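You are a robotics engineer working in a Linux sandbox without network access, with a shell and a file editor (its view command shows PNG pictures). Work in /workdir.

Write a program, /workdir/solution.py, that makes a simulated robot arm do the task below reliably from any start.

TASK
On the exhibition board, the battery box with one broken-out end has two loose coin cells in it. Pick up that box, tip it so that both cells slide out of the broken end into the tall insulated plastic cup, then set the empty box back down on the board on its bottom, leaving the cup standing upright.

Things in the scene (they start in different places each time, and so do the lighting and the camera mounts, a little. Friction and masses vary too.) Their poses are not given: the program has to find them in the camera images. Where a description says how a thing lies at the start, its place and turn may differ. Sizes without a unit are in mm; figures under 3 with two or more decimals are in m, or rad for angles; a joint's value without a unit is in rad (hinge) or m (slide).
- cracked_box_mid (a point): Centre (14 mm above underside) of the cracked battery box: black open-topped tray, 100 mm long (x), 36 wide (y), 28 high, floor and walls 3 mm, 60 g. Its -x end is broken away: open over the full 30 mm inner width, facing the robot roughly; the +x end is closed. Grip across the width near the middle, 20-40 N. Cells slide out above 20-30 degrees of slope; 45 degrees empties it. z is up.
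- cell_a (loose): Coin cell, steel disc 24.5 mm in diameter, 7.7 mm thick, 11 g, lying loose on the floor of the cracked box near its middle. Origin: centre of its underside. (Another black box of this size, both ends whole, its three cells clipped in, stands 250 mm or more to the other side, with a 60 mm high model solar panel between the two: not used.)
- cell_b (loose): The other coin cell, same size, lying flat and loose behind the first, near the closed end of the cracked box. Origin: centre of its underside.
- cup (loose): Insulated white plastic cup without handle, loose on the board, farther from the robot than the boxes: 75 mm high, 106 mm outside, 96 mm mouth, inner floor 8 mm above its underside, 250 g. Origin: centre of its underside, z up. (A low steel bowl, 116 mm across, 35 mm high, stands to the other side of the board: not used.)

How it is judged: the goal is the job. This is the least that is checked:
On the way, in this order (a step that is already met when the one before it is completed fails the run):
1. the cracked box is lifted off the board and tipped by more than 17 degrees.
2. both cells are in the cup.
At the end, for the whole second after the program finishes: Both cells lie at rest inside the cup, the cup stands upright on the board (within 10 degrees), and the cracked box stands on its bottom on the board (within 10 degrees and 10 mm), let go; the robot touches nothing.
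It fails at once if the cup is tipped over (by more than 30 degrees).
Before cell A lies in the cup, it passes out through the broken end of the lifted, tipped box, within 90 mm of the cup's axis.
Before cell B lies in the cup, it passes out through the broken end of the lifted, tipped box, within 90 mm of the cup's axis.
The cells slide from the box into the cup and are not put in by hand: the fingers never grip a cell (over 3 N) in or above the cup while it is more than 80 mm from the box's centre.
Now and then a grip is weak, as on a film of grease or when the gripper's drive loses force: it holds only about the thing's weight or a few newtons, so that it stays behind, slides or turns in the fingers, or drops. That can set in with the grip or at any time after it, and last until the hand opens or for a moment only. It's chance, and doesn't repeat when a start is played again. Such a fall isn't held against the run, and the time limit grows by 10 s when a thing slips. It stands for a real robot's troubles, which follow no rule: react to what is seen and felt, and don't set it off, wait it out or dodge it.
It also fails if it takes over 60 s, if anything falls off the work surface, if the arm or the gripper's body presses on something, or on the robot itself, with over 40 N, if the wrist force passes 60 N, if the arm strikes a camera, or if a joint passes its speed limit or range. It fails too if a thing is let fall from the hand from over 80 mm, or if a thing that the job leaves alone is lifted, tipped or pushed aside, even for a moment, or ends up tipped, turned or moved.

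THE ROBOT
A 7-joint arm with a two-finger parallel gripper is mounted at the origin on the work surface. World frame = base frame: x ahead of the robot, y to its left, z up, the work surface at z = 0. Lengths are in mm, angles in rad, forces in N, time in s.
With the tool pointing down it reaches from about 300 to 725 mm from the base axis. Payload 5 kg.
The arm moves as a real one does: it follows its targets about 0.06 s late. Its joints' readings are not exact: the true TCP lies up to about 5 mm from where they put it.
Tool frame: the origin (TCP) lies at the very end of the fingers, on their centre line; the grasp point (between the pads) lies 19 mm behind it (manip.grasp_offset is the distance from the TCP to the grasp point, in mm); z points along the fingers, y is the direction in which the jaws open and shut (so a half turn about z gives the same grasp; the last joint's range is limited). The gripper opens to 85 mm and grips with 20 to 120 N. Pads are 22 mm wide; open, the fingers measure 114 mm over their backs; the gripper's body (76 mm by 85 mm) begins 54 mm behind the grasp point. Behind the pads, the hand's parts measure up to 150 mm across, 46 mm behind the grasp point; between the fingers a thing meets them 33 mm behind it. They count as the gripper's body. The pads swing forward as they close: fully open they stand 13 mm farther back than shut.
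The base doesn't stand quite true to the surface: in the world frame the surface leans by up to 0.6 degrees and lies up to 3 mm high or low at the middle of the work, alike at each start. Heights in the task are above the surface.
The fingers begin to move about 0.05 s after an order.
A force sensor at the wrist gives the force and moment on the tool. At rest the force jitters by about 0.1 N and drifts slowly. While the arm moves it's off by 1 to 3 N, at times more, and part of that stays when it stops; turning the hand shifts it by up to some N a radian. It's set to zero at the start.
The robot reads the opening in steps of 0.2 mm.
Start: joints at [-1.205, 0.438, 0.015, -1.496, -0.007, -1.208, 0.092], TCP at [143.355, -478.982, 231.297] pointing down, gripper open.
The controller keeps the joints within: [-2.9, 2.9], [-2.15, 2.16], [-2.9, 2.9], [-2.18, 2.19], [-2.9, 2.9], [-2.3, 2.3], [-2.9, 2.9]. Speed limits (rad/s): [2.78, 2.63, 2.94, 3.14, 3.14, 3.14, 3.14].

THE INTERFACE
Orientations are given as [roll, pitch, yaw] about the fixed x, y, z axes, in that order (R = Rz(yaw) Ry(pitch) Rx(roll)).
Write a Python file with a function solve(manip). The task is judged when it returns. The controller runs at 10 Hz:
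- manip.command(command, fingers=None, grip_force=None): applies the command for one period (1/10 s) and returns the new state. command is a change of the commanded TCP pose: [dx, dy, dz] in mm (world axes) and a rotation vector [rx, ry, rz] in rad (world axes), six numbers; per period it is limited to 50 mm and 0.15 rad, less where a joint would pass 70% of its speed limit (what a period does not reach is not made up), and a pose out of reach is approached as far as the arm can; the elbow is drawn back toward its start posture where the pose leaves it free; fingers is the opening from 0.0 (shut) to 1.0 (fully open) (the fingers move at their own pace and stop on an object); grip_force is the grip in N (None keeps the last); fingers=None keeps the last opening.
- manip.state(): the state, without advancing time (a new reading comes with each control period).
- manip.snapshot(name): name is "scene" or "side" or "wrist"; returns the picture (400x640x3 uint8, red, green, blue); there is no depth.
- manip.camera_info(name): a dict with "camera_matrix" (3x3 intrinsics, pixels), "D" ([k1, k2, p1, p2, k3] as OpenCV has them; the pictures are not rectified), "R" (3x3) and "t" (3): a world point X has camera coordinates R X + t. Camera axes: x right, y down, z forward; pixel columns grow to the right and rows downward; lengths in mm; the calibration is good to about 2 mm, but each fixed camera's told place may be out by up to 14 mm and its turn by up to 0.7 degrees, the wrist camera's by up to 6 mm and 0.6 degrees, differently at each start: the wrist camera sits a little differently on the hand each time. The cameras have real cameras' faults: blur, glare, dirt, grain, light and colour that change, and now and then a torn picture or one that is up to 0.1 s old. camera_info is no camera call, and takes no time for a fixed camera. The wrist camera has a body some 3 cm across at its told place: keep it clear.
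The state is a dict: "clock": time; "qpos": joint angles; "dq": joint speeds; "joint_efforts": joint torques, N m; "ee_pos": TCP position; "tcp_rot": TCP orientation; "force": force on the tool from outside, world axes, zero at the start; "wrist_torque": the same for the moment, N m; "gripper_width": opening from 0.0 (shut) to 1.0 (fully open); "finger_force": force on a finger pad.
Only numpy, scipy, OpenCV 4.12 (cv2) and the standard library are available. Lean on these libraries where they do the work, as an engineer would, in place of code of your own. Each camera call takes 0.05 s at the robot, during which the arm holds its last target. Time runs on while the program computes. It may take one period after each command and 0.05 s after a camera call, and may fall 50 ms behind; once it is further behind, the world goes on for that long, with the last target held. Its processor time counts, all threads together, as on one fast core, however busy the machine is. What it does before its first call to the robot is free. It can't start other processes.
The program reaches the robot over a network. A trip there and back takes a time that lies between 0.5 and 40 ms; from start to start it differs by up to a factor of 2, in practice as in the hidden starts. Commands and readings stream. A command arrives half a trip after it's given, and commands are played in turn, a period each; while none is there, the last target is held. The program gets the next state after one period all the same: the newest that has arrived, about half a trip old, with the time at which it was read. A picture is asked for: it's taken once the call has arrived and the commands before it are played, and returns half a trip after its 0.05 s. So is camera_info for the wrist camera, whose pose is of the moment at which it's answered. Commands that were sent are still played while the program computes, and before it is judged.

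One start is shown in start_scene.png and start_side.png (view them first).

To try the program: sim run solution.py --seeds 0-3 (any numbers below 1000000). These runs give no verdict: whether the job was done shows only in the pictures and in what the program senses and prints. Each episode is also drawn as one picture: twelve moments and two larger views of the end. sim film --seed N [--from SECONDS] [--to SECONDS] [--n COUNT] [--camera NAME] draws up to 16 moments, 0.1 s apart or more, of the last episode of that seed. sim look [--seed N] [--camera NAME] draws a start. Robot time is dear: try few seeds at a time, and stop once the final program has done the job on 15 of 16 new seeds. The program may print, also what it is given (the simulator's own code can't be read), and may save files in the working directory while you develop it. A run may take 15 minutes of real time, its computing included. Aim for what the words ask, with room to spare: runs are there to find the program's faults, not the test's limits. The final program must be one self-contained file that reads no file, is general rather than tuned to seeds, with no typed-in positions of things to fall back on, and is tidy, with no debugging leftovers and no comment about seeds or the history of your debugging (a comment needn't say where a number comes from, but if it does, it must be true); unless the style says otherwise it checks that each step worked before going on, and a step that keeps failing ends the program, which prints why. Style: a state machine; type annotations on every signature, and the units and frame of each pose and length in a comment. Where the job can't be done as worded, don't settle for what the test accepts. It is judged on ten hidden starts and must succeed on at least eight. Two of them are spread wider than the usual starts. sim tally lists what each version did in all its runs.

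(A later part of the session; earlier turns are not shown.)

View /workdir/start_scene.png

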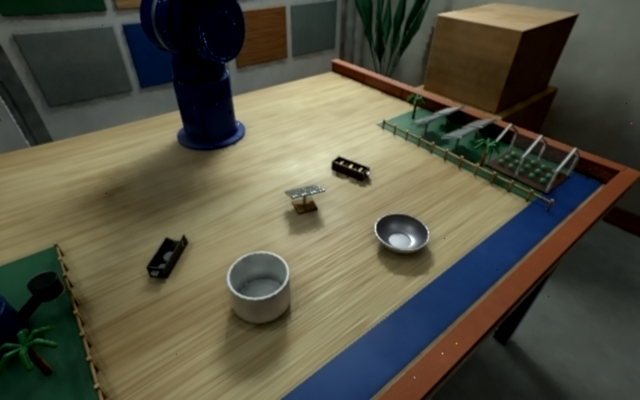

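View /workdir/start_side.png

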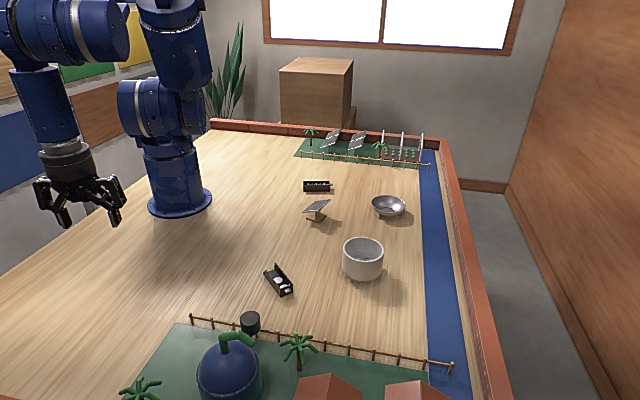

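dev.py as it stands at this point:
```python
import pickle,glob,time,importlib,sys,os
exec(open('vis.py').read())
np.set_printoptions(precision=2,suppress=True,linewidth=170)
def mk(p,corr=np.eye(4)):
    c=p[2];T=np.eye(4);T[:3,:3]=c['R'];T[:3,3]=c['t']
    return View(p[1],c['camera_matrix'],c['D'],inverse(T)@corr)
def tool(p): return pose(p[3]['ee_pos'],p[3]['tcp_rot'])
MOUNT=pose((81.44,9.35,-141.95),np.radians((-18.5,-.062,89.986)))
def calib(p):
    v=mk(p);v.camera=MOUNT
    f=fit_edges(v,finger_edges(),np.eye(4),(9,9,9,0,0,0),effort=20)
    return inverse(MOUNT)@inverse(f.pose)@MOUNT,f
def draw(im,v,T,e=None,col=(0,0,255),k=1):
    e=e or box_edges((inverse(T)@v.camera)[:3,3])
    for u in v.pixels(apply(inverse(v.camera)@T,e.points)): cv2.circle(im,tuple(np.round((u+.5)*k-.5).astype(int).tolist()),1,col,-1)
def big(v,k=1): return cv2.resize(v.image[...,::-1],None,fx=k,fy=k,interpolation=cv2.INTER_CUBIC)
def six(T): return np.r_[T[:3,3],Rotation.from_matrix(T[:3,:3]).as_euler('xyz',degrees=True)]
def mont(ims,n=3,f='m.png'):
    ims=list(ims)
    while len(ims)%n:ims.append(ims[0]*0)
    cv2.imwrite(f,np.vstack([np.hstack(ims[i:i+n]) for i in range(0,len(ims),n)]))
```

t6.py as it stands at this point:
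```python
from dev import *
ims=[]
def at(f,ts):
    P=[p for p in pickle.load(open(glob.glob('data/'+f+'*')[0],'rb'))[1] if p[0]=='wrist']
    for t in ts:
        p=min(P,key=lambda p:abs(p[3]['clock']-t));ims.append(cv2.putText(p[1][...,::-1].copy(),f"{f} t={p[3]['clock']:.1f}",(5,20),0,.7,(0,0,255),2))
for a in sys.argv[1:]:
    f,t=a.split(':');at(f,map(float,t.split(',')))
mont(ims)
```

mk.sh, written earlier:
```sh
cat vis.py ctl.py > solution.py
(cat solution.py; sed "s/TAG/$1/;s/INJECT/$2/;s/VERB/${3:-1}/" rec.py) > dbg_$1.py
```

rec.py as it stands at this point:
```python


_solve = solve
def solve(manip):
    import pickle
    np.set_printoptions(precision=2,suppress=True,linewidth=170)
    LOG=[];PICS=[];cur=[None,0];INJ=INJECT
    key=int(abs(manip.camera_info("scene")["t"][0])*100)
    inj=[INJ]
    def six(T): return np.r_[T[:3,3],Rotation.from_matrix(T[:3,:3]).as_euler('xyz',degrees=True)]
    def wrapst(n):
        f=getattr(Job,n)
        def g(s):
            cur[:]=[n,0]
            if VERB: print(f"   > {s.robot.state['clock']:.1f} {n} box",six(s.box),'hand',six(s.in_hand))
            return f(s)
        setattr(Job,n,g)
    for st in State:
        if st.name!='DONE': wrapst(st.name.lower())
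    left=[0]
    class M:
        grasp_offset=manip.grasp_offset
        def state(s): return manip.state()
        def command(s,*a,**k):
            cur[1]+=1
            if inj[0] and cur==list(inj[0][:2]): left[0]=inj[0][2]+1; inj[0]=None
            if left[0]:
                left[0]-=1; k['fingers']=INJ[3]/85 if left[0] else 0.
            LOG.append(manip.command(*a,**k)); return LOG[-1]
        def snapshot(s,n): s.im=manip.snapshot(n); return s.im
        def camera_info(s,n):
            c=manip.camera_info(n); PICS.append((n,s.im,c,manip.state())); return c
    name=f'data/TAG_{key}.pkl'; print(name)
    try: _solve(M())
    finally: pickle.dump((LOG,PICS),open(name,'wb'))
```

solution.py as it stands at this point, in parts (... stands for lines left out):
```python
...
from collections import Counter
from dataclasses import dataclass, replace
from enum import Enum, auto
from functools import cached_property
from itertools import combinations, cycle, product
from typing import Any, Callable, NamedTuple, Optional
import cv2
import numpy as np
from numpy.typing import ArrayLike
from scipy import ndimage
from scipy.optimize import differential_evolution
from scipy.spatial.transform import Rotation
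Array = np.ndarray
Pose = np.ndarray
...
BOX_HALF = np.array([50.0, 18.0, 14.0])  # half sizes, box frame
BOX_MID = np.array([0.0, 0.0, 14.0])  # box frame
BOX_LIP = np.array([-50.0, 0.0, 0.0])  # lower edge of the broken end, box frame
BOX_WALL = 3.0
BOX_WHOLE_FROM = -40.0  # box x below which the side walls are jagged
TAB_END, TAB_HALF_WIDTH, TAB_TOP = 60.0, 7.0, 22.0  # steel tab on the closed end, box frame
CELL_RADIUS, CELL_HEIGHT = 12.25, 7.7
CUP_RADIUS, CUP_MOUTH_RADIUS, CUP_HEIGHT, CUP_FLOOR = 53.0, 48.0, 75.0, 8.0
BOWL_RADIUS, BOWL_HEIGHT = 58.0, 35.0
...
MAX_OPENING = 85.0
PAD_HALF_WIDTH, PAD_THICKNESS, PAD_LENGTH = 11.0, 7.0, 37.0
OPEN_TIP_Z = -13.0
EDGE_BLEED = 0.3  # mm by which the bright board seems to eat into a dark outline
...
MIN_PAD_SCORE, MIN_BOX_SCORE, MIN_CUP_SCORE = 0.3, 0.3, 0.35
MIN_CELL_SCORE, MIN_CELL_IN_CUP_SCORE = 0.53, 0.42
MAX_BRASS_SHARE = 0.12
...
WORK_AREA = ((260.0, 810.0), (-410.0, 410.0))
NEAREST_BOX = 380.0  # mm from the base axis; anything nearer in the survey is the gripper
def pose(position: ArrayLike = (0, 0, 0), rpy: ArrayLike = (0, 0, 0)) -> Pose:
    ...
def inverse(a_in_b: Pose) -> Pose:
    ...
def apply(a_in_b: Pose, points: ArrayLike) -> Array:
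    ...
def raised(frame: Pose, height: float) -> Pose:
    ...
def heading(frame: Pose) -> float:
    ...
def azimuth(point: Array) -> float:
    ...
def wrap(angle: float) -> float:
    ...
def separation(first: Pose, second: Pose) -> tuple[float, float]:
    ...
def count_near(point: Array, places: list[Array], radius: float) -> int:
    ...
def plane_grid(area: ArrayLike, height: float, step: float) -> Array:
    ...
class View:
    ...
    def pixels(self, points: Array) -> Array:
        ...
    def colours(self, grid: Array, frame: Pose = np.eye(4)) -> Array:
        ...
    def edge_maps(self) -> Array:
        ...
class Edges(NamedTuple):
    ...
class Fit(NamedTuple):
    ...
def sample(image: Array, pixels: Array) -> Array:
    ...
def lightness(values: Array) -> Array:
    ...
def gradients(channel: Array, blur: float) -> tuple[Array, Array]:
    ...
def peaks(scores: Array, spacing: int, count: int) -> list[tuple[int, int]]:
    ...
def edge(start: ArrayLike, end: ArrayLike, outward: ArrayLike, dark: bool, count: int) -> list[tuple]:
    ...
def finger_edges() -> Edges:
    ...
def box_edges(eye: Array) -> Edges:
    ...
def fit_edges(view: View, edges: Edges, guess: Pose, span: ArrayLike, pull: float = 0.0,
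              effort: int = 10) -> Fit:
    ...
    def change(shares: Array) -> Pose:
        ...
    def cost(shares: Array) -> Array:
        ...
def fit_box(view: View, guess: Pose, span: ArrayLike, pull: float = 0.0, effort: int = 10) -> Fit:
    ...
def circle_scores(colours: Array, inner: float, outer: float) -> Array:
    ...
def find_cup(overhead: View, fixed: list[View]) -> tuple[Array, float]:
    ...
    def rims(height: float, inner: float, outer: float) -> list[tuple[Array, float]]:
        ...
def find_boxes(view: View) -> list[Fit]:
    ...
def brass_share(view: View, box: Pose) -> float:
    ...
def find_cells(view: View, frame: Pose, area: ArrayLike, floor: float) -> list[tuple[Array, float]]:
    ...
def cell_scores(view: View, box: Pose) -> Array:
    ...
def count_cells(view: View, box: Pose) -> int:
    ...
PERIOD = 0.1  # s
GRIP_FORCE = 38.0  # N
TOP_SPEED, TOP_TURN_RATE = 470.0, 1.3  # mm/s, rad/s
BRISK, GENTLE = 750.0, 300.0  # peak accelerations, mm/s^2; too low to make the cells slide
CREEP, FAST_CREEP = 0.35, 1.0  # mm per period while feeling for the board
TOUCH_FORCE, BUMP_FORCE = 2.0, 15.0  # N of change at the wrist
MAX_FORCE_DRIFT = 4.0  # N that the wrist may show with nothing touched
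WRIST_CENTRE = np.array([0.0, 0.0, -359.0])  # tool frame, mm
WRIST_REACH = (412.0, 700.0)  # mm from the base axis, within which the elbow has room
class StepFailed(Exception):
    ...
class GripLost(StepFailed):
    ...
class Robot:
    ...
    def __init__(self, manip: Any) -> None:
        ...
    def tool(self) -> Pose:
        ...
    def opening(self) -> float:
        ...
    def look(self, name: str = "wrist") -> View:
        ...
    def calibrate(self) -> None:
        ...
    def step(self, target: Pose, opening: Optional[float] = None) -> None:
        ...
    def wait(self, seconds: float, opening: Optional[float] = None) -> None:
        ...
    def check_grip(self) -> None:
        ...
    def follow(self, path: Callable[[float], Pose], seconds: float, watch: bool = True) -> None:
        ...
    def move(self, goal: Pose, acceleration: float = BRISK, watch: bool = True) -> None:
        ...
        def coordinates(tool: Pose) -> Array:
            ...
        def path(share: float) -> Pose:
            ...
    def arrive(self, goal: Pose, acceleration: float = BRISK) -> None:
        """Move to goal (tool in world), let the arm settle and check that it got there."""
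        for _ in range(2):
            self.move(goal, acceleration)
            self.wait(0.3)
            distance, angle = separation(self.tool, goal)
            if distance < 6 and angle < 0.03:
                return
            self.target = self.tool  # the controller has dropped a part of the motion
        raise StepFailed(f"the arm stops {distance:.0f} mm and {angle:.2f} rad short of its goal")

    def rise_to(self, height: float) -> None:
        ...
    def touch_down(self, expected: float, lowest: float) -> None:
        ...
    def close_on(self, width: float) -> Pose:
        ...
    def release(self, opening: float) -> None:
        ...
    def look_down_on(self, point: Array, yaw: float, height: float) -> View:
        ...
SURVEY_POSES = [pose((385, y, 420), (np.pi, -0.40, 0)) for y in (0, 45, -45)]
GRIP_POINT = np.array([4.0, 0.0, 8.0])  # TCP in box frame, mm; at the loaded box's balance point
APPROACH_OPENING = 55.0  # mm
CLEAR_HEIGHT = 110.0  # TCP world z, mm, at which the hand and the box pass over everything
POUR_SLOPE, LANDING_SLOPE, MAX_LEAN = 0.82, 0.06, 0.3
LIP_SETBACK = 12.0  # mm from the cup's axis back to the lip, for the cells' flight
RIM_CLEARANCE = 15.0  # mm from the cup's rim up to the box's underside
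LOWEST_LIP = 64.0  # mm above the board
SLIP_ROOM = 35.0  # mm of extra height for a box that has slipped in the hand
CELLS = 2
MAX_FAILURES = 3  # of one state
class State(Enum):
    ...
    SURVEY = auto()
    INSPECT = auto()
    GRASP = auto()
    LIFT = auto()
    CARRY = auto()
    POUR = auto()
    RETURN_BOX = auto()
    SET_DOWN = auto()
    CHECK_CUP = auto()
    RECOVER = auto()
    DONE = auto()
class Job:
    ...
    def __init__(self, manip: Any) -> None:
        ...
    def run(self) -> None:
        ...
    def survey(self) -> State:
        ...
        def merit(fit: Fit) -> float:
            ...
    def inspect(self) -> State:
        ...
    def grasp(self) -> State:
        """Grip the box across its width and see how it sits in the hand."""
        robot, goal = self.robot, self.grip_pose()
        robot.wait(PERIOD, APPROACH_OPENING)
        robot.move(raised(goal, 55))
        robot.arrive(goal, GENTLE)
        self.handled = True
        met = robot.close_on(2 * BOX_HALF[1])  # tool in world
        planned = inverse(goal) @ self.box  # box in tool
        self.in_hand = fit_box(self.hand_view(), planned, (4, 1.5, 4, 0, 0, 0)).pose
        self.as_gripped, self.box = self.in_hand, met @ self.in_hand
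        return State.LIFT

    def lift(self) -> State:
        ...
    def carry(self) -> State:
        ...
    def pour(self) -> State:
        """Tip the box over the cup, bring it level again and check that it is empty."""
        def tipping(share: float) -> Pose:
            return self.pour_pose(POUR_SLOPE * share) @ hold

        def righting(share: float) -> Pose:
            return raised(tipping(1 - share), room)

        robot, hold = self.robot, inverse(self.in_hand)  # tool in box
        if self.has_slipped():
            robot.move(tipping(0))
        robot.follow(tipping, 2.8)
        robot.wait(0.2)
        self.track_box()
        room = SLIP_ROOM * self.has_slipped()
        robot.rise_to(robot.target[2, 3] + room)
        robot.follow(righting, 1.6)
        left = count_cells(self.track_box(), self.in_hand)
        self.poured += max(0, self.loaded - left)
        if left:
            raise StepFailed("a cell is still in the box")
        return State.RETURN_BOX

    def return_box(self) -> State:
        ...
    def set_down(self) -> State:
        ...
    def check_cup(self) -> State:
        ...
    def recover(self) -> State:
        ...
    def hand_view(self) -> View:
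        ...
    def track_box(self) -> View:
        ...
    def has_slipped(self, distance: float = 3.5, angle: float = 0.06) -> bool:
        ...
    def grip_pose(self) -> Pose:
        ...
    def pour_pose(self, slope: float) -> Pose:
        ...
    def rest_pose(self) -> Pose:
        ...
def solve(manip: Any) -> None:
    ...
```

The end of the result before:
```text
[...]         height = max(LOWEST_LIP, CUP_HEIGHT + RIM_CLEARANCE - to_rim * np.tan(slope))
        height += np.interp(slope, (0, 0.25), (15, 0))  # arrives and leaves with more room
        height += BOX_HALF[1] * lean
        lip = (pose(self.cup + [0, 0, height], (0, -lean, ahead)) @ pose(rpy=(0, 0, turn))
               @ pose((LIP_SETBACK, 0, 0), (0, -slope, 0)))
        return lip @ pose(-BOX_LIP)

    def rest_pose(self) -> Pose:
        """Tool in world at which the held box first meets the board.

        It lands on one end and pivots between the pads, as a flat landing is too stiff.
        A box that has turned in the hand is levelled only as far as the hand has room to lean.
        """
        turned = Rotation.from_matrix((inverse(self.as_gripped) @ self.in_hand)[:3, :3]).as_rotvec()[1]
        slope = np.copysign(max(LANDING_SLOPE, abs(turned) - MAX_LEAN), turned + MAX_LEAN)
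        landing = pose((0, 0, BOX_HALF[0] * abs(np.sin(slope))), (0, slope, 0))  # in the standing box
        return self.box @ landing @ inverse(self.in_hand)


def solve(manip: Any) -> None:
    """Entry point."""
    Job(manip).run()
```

```bash
cd /workdir; python3 - <<'E'
s=open('ctl.py').read()
def rep(a,b):
    global s
    assert a in s,a
    s=s.replace(a,b)
rep('''            self.wait(0.3)
            distance, angle = separation(self.tool, goal)
            if distance < 6 and angle < 0.03:
                return
''','''            for pause in (0.3, 0.2, 0.2):
                self.wait(pause)
                distance, angle = separation(self.tool, goal)
                if distance < tolerance and angle < 0.03:
                    return
''')
rep("        for _ in range(2):\n            self.move(goal","        for tolerance in (4.5, 6.0):  # mm\n            self.move(goal")
rep("(4, 1.5, 4, 0, 0, 0)).pose","(5, 1.5, 6, 0, 0, 0), effort=20).pose")
rep("1 - share), room)","1 - share), room)")
rep("room = SLIP_ROOM * self.has_slipped()","room = SLIP_ROOM if self.has_slipped() else 0.0  # mm upward")
open('ctl.py','w').write(s)
E
sh mk.sh p5 None 0 && sim run solution.py --seeds 100-105
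cat > ends.py <<'E'
import cv2,glob,sys,numpy as np,os
ims=[]
for s in sys.argv[1:]:
    f=max(glob.glob(f'pics/film_*_{s}.png'),key=os.path.getmtime);im=cv2.imread(f)[675:]
    im=np.hstack([im[:,:600],im[:,780:1130]]);ims.append(cv2.putText(im,s,(250,30),0,1,(0,0,255),2))
if len(ims)%2:ims.append(ims[0]*0)
cv2.imwrite('m.png',np.vstack([np.hstack(ims[i:i+2]) for i in range(0,len(ims),2)]))
E
python3 ends.py $(seq 100 105)
```

View /workdir/m.png

```text
unused ['solve'] long []
seed 100: ran (27.0 s, 0.44 s of it while the program computed)
  peaks (forces smoothed over 0.04 s; joint_speed as a share of its limit): {'wrist_N': 47.42, 'joint_speed': 0.35}
  printed:
    Done: 2 cells poured, 1 of them seen lying flat in the cup.
seed 101: ran (27.85 s, 0.57 s of it while the program computed)
  peaks (forces smoothed over 0.04 s; joint_speed as a share of its limit): {'wrist_N': 16.98, 'joint_speed': 0.41}
  printed:
    Done: 2 cells poured, 2 of them seen lying flat in the cup.
seed 102: ran (28.45 s, 0.47 s of it while the program computed)
  peaks (forces smoothed over 0.04 s; joint_speed as a share of its limit): {'wrist_N': 6.44, 'joint_speed': 0.52}
  printed:
    Done: 2 cells poured, 1 of them seen lying flat in the cup.
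seed 103: ran (29.49 s, 0.69 s of it while the program computed)
  peaks (forces smoothed over 0.04 s; joint_speed as a share of its limit): {'wrist_N': 38.19, 'joint_speed': 0.52}
  printed:
    Done: 2 cells poured, 2 of them seen lying flat in the cup.
seed 104: ran (27.87 s, 0.54 s of it while the program computed)
  peaks (forces smoothed over 0.04 s; joint_speed as a share of its limit): {'wrist_N': 7.57, 'joint_speed': 0.39}
  printed:
    Done: 2 cells poured, 1 of them seen lying flat in the cup.
seed 105: ran (28.35 s, 0.64 s of it while the program computed)
  peaks (forces smoothed over 0.04 s; joint_speed as a share of its limit): {'wrist_N': 9.01, 'joint_speed': 0.52}
  printed:
    Done: 2 cells poured, 2 of them seen lying flat in the cup.
seed 100 drawn, picture: /workdir/pics/film_35_100.png
seed 101 drawn, picture: /workdir/pics/film_35_101.png
seed 102 drawn, picture: /workdir/pics/film_35_102.png
seed 103 drawn, picture: /workdir/pics/film_35_103.png
seed 104 drawn, picture: /workdir/pics/film_35_104.png
seed 105 drawn, picture: /workdir/pics/film_35_105.png
6 run
```

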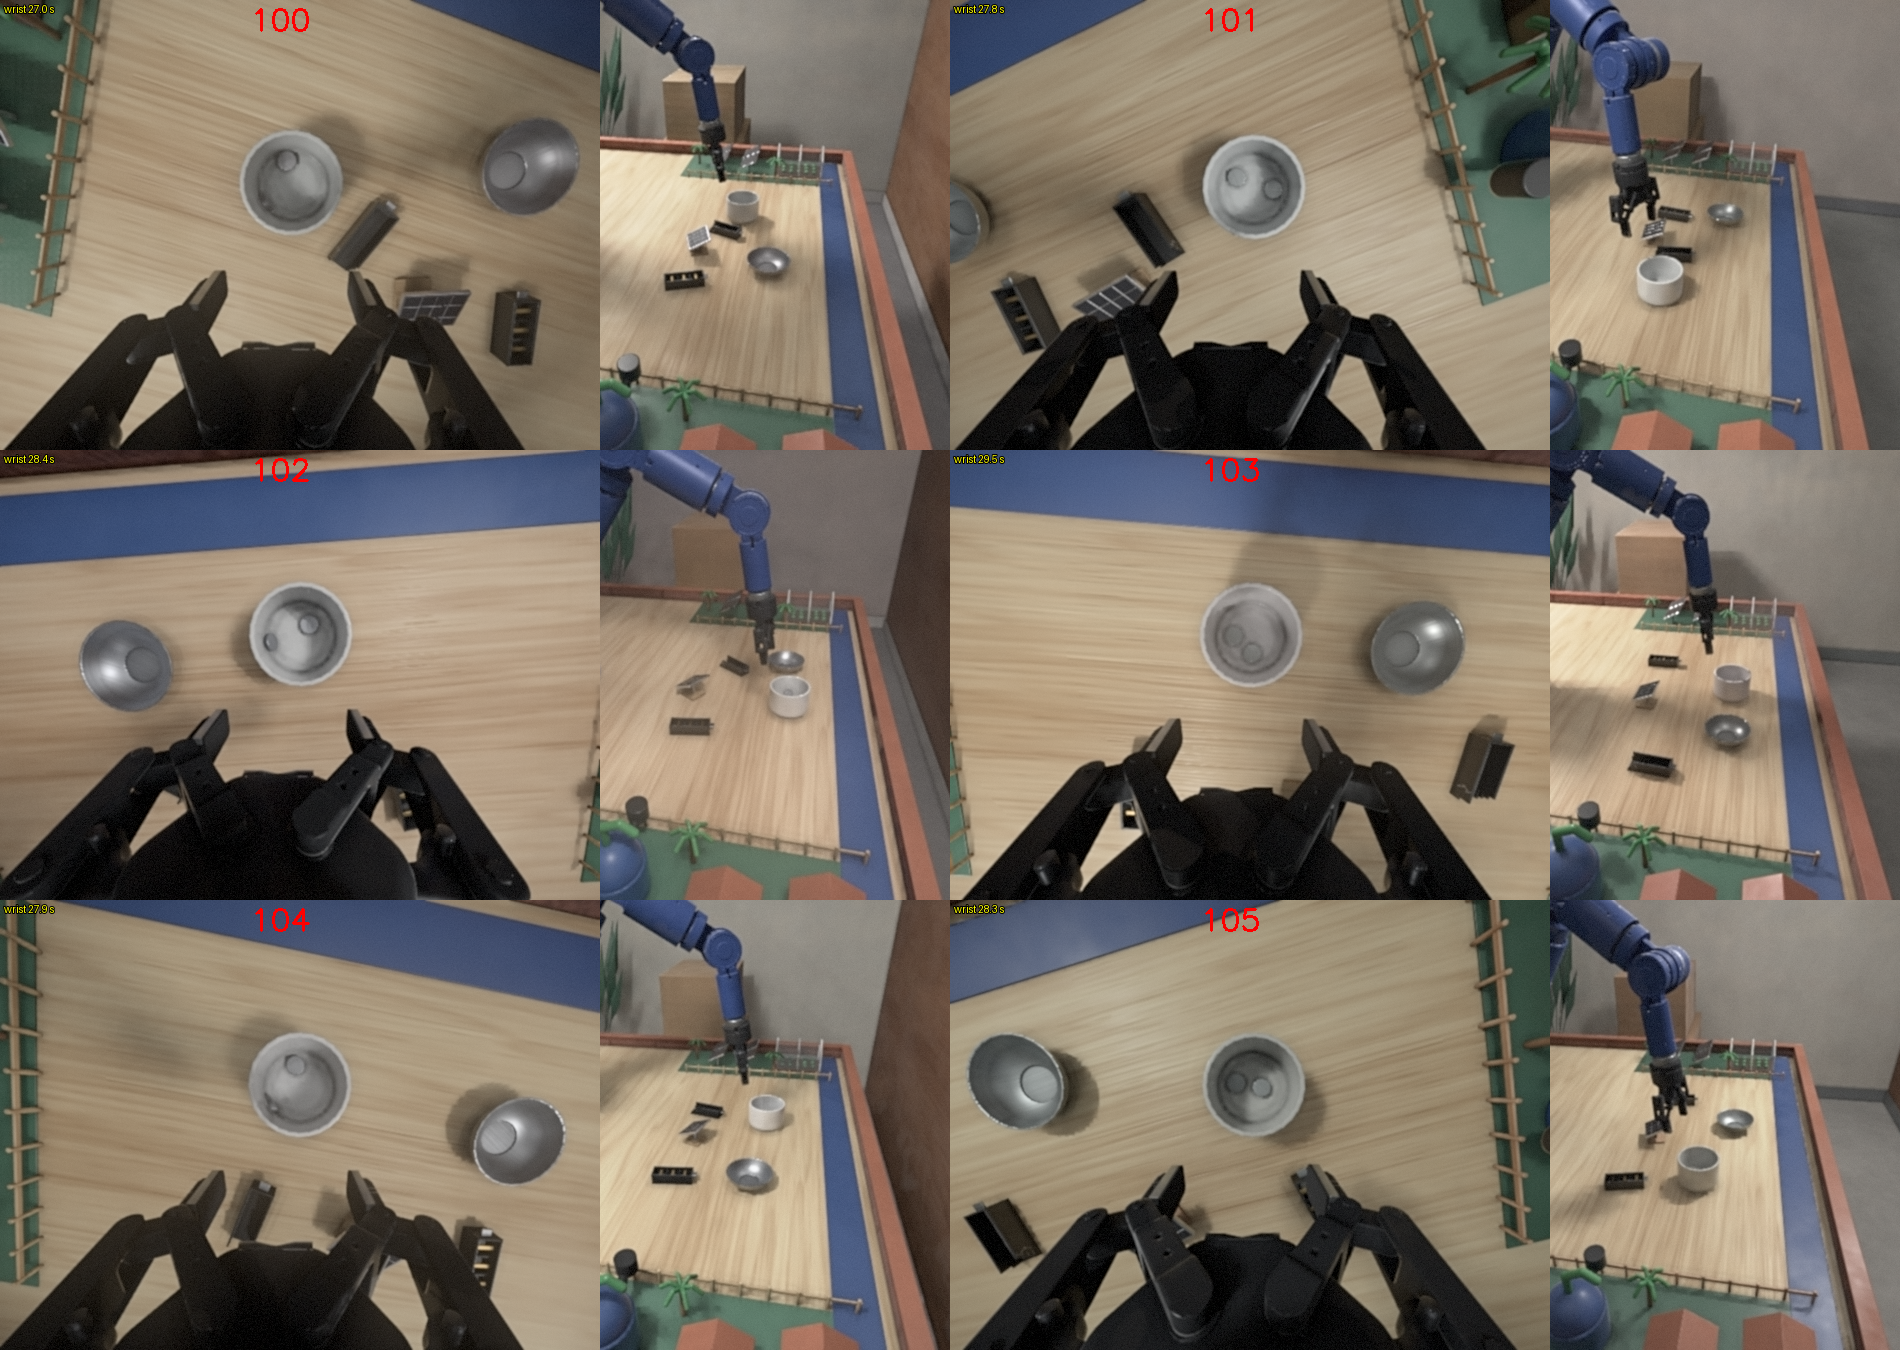

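```bash
cd /workdir; sim film --seed 100 --from 6.5 --to 9 --n 6 --camera side;  sh mk.sh p5 None 1; sed -i "s/'hand',six(s.in_hand))/'hand',six(s.in_hand),s.cup)/" dbg_p5.py rec.py; sim run dbg_p5.py --seeds 100; sim run dbg_p5.py --seeds 103; cat > pk.py <<'E'
from dev import *
for f in glob.glob(f'data/{sys.argv[1]}*'):
    L,P=pickle.load(open(f,'rb'));print(f)
    F=ndimage.maximum_filter1d([np.linalg.norm(s['force']) for s in L],7)
    for s,x in zip(L,F):
        if x>7: print(round(s['clock'],2),s['ee_pos'],s['force'],s['wrist_torque'],round(s['gripper_width']*85,1),round(s['finger_force'],1))
E
python3 pk.py p5
```

```text
picture: /workdir/pics/part_1_100.png
unused ['solve'] long []
seed 100: stopped at 7.20 s: the arm or the gripper's body pressed on something with over 40 N (gripper body on cup_c18) (7.2 s, 0.33 s of it while the program computed)
  peaks (forces smoothed over 0.04 s; joint_speed as a share of its limit): {'wrist_N': 62.32, 'joint_speed': 0.35}
  printed:
    data/p5_34584.pkl
       > 0.0 survey box [0. 0. 0. 0. 0. 0.] hand [0. 0. 0. 0. 0. 0.] [0. 0. 0.]
       > 2.8 inspect box [525.35  82.63   0.     0.     0.   -17.71] hand [0. 0. 0. 0. 0. 0.] [562. 182.   0.]
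       > 5.4 grasp box [525.64  82.64  -4.43   0.     0.   -18.77] hand [0. 0. 0. 0. 0. 0.] [562. 182.   0.]
seed 100 drawn, picture: /workdir/pics/film_36_100.png
1 run
seed 103: ran (29.05 s, 0.45 s of it while the program computed)
  peaks (forces smoothed over 0.04 s; joint_speed as a share of its limit): {'wrist_N': 39.54, 'joint_speed': 0.52}
  printed:
    data/p5_32948.pkl
       > 0.0 survey box [0. 0. 0. 0. 0. 0.] hand [0. 0. 0. 0. 0. 0.] [0. 0. 0.]
       > 2.8 inspect box [ 519.24 -286.71    0.      0.      0.     -4.21] hand [0. 0. 0. 0. 0. 0.] [682.  54.   0.]
       > 5.6 grasp box [ 520.71 -289.85   -6.21    0.      0.     -4.39] hand [0. 0. 0. 0. 0. 0.] [682.  54.   0.]
       > 8.6 lift box [ 522.51 -290.22   -6.15    0.02    0.     -4.37] hand [  -1.98    0.04    7.66 -180.      0.      0.  ] [682.  54.   0.]
       > 10.1 carry box [ 522.51 -290.22   -6.15    0.02    0.     -4.37] hand [  -2.2     0.04    8.02 -180.     -0.07    0.  ] [682.  54.   0.]
       > 12.3 pour box [ 522.51 -290.22   -6.15    0.02    0.     -4.37] hand [  -2.49    0.04    8.47 -180.     -0.3     0.  ] [682.  54.   0.]
       > 17.1 return_box box [ 522.51 -290.22   -6.15    0.02    0.     -4.37] hand [  -2.54    0.04    8.62 -180.     -0.32    0.  ] [682.  54.   0.]
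       > 19.1 set_down box [ 522.51 -290.22   -6.15    0.02    0.     -4.37] hand [  -2.54    0.04    8.62 -180.     -0.32    0.  ] [682.  54.   0.]
       > 24.2 inspect box [ 522.51 -290.22   -6.15    0.02    0.     -4.37] hand [  -2.5     0.04    8.5  -180.     -0.32    0.  ] [682.  54.   0.]
       > 25.3 check_cup box [ 521.79 -289.81   -7.48    0.      0.     -4.33] hand [  -2.5     0.04    8.5  -180.     -0.32    0.  ] [682.  54.   0.]
    Done: 2 cells poured, 2 of them seen lying flat in the cup.
seed 103 drawn, picture: /workdir/pics/film_37_103.png
1 run
data/p5_32948.pkl
8.09 [ 525.12 -289.11    1.63] [-0.6   0.61 -0.32] [ 0.04  0.01 -0.01] 51.4 0.0
8.19 [ 524.65 -289.85    1.52] [-0.65  0.91  0.23] [ 0.04  0.02 -0.  ] 40.1 0.0
8.29 [ 524.37 -290.19    1.42] [-0.54  0.58  0.36] [-0.11  0.04  0.01] 36.5 0.5
8.39 [ 524.49 -290.33    1.51] [-2.38  4.09 26.17] [ 0.85  0.33 -0.02] 35.0 40.3
8.49 [ 524.48 -290.37    1.49] [-5.48  6.88 31.08] [1.38 0.93 0.01] 35.0 40.9
8.59 [ 524.55 -290.38    1.46] [-6.5   7.81 34.18] [ 1.59  1.1  -0.  ] 35.0 41.3
8.78 [ 524.63 -290.46    1.49] [-7.88  8.46 38.44] [1.67 1.35 0.01] 35.2 41.9
8.88 [ 525.15 -290.56    2.17] [-0.56  0.91 -1.  ] [ 0.01  0.01 -0.  ] 35.0 38.0
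8.98 [ 524.44 -289.85    6.64] [-0.66  2.13 -0.04] [0.04 0.03 0.  ] 35.0 38.0
9.08 [ 524.44 -289.89   14.15] [0.08 1.69 0.68] [ 0.03  0.03 -0.01] 35.0 38.0
data/p5_34584.pkl
```

```bash
cd /workdir; for s in $(seq 200 239); do sim look --seed $s --camera side; done | awk '{print $2}' > looks.txt; python3 - <<'E'
from dev import *
P=pickle.load(open('data/p5_34584.pkl','rb'))[1];v=mk([p for p in P if p[0]=='side'][0]);ims=[]
for i,f in enumerate(open('looks.txt').read().split()):
    v.image=cv2.imread(f);o=v.colours(plane_grid(((250,800),(-420,420)),15,2.2)).astype('u1')[::-1,::-1].copy()
    ims.append(cv2.putText(o,str(200+i),(150,240),0,.6,(0,0,255),2))
mont(ims,5,'m1.png')
E
python3 t6.py p5_34584:2.9,5.4 i3:8.1
```

View /workdir/m1.png

View /workdir/m.png

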